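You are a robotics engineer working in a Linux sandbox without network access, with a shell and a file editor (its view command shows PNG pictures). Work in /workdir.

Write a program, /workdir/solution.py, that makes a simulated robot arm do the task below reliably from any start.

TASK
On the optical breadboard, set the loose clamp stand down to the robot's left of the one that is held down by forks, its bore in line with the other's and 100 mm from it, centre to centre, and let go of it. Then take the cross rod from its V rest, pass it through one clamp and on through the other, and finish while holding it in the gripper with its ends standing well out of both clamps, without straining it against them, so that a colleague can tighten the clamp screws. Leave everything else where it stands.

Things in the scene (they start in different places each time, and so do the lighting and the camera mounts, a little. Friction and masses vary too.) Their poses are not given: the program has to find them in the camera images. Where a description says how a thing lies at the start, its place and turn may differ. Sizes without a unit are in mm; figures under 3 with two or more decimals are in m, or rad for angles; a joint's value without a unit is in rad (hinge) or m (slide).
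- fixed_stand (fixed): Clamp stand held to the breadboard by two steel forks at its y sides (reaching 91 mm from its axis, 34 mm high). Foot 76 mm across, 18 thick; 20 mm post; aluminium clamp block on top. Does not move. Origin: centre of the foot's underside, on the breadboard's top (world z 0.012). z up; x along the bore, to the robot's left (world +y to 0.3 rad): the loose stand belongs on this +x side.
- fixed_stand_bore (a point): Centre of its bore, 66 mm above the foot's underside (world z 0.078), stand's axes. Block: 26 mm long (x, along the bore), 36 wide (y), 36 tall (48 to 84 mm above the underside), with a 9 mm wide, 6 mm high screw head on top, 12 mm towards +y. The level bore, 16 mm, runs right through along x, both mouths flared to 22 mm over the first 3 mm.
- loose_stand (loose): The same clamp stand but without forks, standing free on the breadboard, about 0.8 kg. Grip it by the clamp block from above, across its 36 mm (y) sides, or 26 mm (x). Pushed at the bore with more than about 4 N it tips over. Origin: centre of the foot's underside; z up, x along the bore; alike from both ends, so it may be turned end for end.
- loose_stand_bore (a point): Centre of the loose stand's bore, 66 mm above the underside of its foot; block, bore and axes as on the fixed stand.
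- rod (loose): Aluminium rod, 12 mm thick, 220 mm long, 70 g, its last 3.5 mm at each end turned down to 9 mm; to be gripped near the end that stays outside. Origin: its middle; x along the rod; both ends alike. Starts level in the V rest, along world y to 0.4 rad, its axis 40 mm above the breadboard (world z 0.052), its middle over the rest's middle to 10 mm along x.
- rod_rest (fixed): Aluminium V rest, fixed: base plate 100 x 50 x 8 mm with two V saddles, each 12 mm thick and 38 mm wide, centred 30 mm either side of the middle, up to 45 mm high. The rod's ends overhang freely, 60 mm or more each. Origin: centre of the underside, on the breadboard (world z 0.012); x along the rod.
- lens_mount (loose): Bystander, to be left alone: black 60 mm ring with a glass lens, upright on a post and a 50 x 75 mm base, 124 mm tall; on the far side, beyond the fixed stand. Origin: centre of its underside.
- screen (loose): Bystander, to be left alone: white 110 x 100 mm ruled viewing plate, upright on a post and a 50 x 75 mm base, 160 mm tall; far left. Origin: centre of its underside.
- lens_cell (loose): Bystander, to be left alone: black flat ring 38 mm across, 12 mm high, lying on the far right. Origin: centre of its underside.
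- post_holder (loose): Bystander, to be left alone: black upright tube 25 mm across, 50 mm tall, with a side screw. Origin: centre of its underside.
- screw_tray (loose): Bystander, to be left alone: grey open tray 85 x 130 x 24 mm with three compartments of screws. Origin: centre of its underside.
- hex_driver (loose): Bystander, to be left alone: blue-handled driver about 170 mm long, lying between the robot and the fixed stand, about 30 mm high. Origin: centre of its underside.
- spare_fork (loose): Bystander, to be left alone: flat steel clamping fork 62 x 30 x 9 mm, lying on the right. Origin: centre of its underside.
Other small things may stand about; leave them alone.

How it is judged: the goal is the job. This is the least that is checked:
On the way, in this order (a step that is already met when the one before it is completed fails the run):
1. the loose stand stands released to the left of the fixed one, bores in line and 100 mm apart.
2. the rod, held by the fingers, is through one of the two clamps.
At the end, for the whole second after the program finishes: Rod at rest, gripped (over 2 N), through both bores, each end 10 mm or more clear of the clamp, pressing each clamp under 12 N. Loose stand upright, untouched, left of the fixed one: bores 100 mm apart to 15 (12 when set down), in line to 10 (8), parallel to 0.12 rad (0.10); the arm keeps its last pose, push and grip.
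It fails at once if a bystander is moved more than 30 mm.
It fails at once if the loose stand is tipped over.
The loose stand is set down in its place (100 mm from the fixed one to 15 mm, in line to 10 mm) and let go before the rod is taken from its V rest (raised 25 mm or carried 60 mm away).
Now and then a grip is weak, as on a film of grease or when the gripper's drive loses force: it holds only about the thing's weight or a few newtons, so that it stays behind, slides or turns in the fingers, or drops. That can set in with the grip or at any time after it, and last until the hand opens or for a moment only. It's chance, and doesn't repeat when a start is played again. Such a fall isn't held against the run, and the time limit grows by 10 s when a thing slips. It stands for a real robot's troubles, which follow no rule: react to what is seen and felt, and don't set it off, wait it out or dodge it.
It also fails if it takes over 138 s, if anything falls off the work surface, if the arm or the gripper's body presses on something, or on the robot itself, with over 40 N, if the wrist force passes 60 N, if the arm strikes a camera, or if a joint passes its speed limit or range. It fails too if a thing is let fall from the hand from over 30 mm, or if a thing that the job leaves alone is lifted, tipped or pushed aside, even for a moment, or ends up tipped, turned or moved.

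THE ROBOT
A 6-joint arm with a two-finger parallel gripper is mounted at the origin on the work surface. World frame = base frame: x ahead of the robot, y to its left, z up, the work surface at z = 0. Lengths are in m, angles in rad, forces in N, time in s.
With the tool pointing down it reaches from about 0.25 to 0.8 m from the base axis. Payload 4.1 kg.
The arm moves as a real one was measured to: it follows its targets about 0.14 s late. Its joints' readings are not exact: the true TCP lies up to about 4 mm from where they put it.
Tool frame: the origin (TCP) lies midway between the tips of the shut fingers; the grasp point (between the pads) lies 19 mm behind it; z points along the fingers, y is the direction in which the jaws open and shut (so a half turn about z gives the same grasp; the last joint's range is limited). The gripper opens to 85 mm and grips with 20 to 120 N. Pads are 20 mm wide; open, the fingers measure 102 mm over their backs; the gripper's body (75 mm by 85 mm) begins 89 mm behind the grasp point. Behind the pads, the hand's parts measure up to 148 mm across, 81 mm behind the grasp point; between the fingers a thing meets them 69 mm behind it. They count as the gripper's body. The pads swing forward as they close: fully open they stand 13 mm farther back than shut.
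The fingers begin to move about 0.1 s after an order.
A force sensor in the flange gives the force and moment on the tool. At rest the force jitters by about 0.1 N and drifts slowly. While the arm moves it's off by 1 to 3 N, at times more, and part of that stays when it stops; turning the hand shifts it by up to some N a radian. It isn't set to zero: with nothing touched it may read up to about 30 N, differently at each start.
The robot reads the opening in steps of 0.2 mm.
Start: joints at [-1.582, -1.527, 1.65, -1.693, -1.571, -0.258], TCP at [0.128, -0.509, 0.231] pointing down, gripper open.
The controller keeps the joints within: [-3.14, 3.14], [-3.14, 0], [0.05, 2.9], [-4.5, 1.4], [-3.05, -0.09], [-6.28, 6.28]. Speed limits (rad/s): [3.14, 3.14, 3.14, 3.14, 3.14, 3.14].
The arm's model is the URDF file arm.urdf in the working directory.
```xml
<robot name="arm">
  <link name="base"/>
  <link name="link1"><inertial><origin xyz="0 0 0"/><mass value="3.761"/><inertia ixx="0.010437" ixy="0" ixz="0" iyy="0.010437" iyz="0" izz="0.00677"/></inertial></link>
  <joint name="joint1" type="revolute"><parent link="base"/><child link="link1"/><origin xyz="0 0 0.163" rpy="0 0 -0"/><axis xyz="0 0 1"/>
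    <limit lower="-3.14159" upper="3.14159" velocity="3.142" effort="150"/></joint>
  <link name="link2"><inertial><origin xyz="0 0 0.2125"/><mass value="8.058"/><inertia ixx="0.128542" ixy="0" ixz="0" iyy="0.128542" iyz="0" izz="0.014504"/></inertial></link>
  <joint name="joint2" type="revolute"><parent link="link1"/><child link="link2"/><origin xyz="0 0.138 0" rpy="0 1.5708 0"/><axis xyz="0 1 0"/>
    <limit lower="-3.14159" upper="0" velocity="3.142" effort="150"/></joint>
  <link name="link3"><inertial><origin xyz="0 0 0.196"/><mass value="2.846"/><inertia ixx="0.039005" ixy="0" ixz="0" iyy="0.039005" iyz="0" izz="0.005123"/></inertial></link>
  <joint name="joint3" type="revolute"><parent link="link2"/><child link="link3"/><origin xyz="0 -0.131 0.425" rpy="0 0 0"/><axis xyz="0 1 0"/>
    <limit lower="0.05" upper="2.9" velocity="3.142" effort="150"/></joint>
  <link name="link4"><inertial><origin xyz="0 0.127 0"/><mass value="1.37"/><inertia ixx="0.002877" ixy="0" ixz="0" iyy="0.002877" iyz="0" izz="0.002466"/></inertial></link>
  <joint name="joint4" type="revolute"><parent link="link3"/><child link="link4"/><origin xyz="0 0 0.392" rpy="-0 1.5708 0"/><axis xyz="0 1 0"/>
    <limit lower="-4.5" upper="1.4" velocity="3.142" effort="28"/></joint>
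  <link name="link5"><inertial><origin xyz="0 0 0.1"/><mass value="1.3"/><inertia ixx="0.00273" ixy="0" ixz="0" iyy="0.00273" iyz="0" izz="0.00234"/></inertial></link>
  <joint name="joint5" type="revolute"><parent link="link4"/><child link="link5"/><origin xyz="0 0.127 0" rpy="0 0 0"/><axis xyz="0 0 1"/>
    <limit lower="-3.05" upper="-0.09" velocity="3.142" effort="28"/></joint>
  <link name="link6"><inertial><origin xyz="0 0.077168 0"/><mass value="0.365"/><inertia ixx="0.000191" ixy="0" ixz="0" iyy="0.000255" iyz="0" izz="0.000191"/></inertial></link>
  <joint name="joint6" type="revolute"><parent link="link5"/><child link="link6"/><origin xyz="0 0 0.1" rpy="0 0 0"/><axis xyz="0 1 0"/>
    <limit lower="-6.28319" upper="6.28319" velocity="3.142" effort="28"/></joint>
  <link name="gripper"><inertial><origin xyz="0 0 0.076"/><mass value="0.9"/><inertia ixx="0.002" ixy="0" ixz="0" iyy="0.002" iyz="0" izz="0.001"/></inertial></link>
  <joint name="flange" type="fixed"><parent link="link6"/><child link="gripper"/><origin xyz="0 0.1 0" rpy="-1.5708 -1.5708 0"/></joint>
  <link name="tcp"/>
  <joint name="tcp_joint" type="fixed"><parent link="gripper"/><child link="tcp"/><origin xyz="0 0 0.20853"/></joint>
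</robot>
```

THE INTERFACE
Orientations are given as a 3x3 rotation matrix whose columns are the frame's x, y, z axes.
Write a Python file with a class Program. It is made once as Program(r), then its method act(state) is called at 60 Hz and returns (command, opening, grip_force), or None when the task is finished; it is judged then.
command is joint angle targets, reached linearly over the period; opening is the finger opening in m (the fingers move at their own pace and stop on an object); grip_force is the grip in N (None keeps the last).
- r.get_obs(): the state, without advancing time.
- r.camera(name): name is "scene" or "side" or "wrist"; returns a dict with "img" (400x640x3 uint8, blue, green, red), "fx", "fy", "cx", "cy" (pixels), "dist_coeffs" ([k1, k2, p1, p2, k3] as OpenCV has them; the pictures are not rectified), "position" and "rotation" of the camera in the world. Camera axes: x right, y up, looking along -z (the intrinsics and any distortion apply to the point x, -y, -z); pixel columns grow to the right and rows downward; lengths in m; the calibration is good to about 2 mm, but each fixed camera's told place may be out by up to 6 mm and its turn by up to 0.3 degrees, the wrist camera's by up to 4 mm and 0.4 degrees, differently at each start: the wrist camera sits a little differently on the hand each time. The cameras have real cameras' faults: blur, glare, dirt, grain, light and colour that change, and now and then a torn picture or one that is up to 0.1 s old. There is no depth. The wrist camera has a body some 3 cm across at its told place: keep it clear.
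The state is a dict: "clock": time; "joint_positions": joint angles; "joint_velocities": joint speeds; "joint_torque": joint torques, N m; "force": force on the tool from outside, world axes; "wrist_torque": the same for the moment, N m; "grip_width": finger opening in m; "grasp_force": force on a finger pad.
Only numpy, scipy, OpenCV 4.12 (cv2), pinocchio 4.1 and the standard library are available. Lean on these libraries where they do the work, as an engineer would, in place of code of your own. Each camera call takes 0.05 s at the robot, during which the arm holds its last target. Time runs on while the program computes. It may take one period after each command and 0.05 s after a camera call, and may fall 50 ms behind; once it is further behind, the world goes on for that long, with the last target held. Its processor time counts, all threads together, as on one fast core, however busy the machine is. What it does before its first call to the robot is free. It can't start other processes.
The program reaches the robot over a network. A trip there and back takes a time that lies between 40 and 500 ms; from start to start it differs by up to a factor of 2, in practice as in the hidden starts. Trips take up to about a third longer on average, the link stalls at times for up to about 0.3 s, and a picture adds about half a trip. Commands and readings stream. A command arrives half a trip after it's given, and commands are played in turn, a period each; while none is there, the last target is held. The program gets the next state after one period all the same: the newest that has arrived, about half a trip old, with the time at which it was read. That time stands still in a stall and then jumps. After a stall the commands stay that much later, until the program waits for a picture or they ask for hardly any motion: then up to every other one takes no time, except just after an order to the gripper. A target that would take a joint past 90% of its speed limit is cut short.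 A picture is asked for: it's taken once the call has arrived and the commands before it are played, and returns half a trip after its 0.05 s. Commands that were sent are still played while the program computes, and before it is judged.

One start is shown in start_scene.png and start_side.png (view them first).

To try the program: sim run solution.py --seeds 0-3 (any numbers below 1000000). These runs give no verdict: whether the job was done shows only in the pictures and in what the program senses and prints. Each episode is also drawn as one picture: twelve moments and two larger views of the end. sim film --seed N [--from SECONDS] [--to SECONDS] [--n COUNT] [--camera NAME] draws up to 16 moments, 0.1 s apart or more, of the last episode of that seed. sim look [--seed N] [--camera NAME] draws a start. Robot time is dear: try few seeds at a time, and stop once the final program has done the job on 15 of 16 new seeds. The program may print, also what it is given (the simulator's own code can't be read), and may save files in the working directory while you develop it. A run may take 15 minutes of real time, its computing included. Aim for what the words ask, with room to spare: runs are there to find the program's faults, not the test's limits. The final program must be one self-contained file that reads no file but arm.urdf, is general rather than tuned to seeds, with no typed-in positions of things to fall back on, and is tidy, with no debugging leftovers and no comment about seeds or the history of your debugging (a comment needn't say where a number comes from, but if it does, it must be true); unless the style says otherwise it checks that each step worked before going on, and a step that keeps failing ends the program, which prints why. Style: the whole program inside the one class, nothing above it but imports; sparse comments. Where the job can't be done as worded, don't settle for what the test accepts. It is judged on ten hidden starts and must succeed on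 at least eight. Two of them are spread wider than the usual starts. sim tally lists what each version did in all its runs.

```bash
cd /workdir; ls -la; sim --help; nproc; python3 -c "import cv2,pinocchio,scipy;print(cv2.__version__)"
```

View /workdir/start_scene.png

View /workdir/start_side.png

```text
total 580
drwxr-xr-x  3 agent agent   4096 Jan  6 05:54 .
drwxr-xr-x 23 root  root    4096 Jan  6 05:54 ..
-rw-r--r--  1 agent agent   2854 Jan  1  1970 arm.urdf
drwxr-xr-x  2 agent agent   4096 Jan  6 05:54 pics
-rw-r--r--  1 agent agent 260791 Jan  1  1970 start_scene.png
-rw-r--r--  1 agent agent 315168 Jan  1  1970 start_side.png
usage: sim [-h] {run,look,film,tally} ...

positional arguments:
  {run,look,film,tally}

options:
  -h, --help            show this help message and exit
4
4.12.0
```

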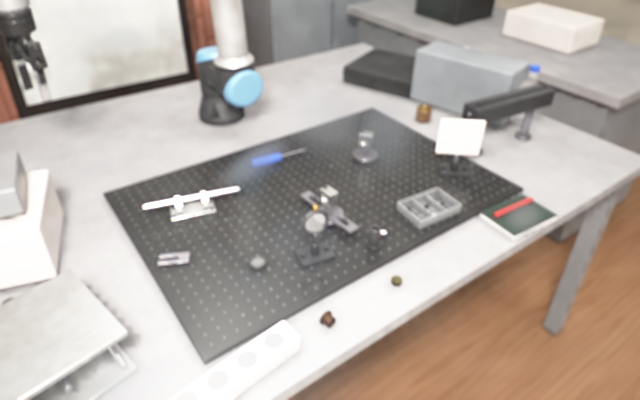

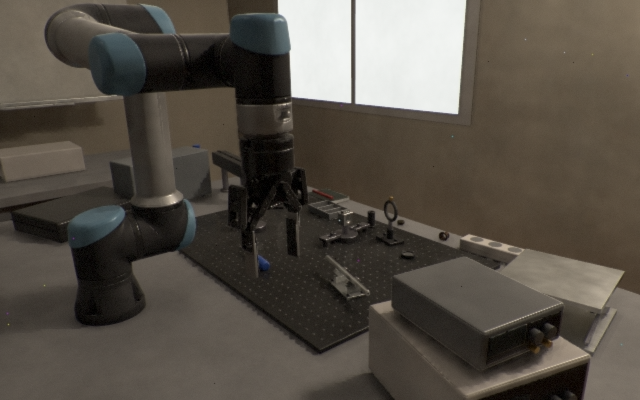

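```bash
cd /workdir; for c in run look film tally; do sim $c --help; done; ls pics; for s in 1 2 3; do sim look --seed $s; done; sim look --seed 1 --camera wrist; ls pics
```

```text
usage: sim run [-h] [--seeds SEEDS] [--film] program

positional arguments:
  program

options:
  -h, --help     show this help message and exit
  --seeds SEEDS
  --film
usage: sim look [-h] [--seed SEED] [--camera CAMERA]

options:
  -h, --help       show this help message and exit
  --seed SEED
  --camera CAMERA
usage: sim film [-h] [--seed SEED] [--from START] [--to STOP] [--n N]
                [--camera CAMERA]

options:
  -h, --help       show this help message and exit
  --seed SEED
  --from START
  --to STOP
  --n N
  --camera CAMERA
usage: sim tally [-h] [program]

positional arguments:
  program

options:
  -h, --help  show this help message and exit
picture: /workdir/pics/look_1.png
picture: /workdir/pics/look_2.png
picture: /workdir/pics/look_3.png
picture: /workdir/pics/look_4.png
look_1.png
look_2.png
look_3.png
look_4.png
```

View /workdir/pics/look_1.png

View /workdir/pics/look_2.png

View /workdir/pics/look_3.png

View /workdir/pics/look_4.png

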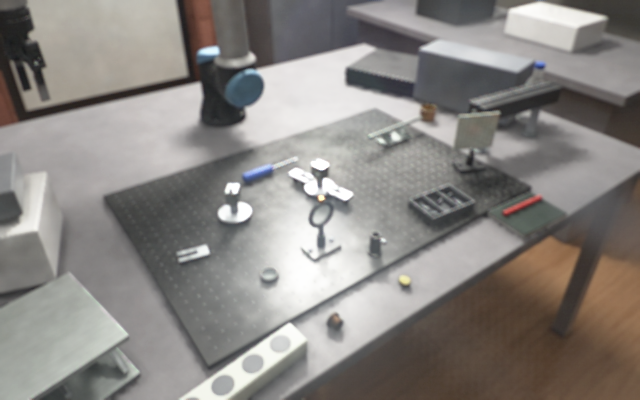

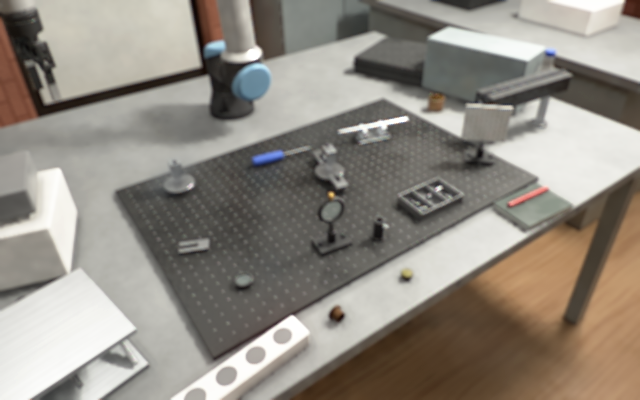

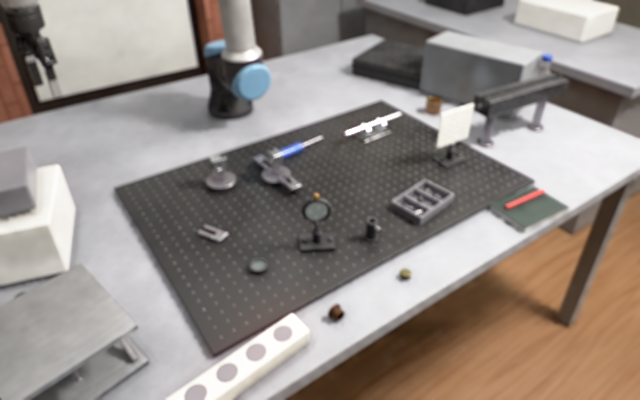

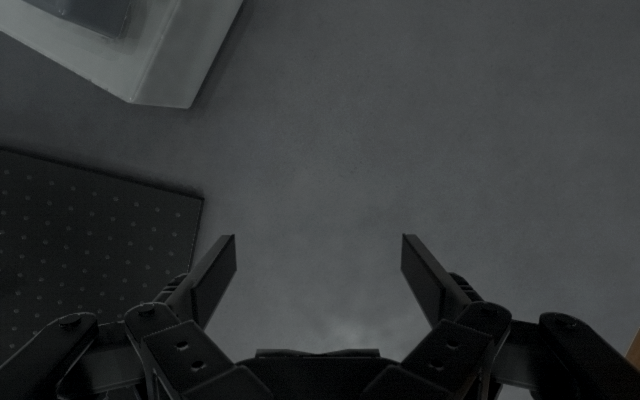

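```bash
cd /workdir; mkdir -p dev data; cat > dev/p0.py <<'E'
import numpy as np, pinocchio as pin, time
class Program:
    def __init__(s,r):
        s.r=r; np.set_printoptions(precision=4,suppress=True)
        s.m=pin.buildModelFromUrdf('arm.urdf'); s.d=s.m.createData(); s.k=0
        o=r.get_obs(); print(o)
        pin.framesForwardKinematics(s.m,s.d,np.array(o['joint_positions'])); T=s.d.oMf[s.m.getFrameId('tcp')]
        print(T)
        for n in ['scene','side','wrist']:
            c=r.camera(n); print(n,{k:v for k,v in c.items() if k!='img'}, r.get_obs()['clock'])
        print(T.rotation.T@(np.array(c['position'])-T.translation), T.rotation.T@np.array(c['rotation']))
    def act(s,st):
        s.k+=1
        print(st['clock'],st['joint_positions'],st['force'])
        if s.k>10: return None
        return st['joint_positions'],0.085,None
E
sim run dev/p0.py --seeds 1
```

```text
seed 1: ran (3.92 s)
  peaks (forces smoothed over 0.04 s; joint_speed as a share of its limit): {'wrist_N': 0.02, 'joint_speed': 0.0}
  printed:
    {'clock': 0.0, 'joint_positions': array([-1.5821, -1.5271,  1.6496, -1.6932, -1.5708, -0.2581]), 'joint_velocities': array([ 0.0001,  0.0005, -0.0003, -0.0004,  0.0012,  0.0001]), 'joint_torque': array([  0.0149, -24.69  , -22.9687,  -2.5339,   0.0134,   0.0137]), 'force': array([  2.2116, -15.3873,  -6.8128]), 'wrist_torque': array([ 0.0487, -0.006 ,  0.0497]), 'grasp_force': 0.0, 'grip_width': 0.08533}
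      R =
        0.244294    -0.969701 -5.97214e-06
       -0.969701    -0.244294   0.00011081
    -0.000108912 -2.12791e-05           -1
      p =   0.12825 -0.509079  0.231148
    
    scene {'fx': 479.2, 'fy': 479.2, 'cx': 321.4, 'cy': 170.7, 'dist_coeffs': array([ 0.16, -0.22,  0.  ,  0.  ,  0.  ]), 'position': array([ 1.3729, -0.6044,  0.7071]), 'rotation': array([[ 0.5906, -0.4339,  0.6804],
           [ 0.8069,  0.3087, -0.5036],
           [ 0.0085,  0.8464,  0.5325]])} 0.475
    side {'fx': 493.22222222222223, 'fy': 493.22222222222223, 'cx': 314.9444444444444, 'cy': 219.16666666666666, 'dist_coeffs': array([0.0107, 0.    , 0.    , 0.    , 0.    ]), 'position': array([-0.2196, -1.0957,  0.5706]), 'rotation': array([[ 0.8021,  0.2255, -0.553 ],
           [-0.5967,  0.2635, -0.758 ],
           [-0.0252,  0.9379,  0.3459]])} 1.2167
    wrist {'fx': 359.67777777777775, 'fy': 360.9666666666667, 'cx': 319.5, 'cy': 199.5, 'dist_coeffs': array([-0.0603,  0.06  ,  0.    ,  0.    ,  0.    ]), 'position': array([ 0.1457, -0.5712,  0.4187]), 'rotation': array([[-0.9694,  0.2395,  0.054 ],
           [-0.2455, -0.9456, -0.2134],
           [-0.0001, -0.2201,  0.9755]])} 1.9417
    [ 0.0645 -0.0017 -0.1876] [[ 0.0012  0.9755  0.22  ]
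     [ 1.     -0.0012 -0.0002]
     [ 0.      0.22   -0.9755]]
    1.9417 [-1.5821 -1.5271  1.6496 -1.6932 -1.5708 -0.2581] [  2.3151 -15.3835  -6.7075]
    1.9583 [-1.5821 -1.5271  1.6496 -1.6932 -1.5708 -0.2581] [  2.2152 -15.6058  -6.7055]
    1.975 [-1.5821 -1.5271  1.6496 -1.6932 -1.5708 -0.2581] [  2.2099 -15.5113  -6.7891]
    1.9917 [-1.5821 -1.5271  1.6496 -1.6932 -1.5708 -0.2581] [  2.178  -15.2698  -6.7972]
    2.0083 [-1.5821 -1.5271  1.6496 -1.6932 -1.5708 -0.2581] [  2.3601 -15.4776  -6.9939]
    2.025 [-1.5821 -1.5271  1.6496 -1.6932 -1.5708 -0.2581] [  2.1598 -15.398   -6.7255]
    2.075 [-1.5821 -1.5271  1.6496 -1.6932 -1.5708 -0.2581] [  2.215  -15.4002  -6.7931]
    2.0917 [-1.5821 -1.5271  1.6496 -1.6932 -1.5708 -0.2581] [  2.1661 -15.3521  -6.802 ]
    2.1083 [-1.5821 -1.5271  1.6496 -1.6932 -1.5708 -0.2581] [  2.1523 -15.1475  -6.8727]
    2.125 [-1.5821 -1.5271  1.6496 -1.6932 -1.5708 -0.2581] [  2.283  -15.4529  -6.6883]
    2.1417 [-1.5821 -1.5271  1.6496 -1.6932 -1.5708 -0.2581] [  2.1901 -15.1486  -6.6499]
seed 1 drawn, picture: /workdir/pics/film_1_1.png
1 run
```

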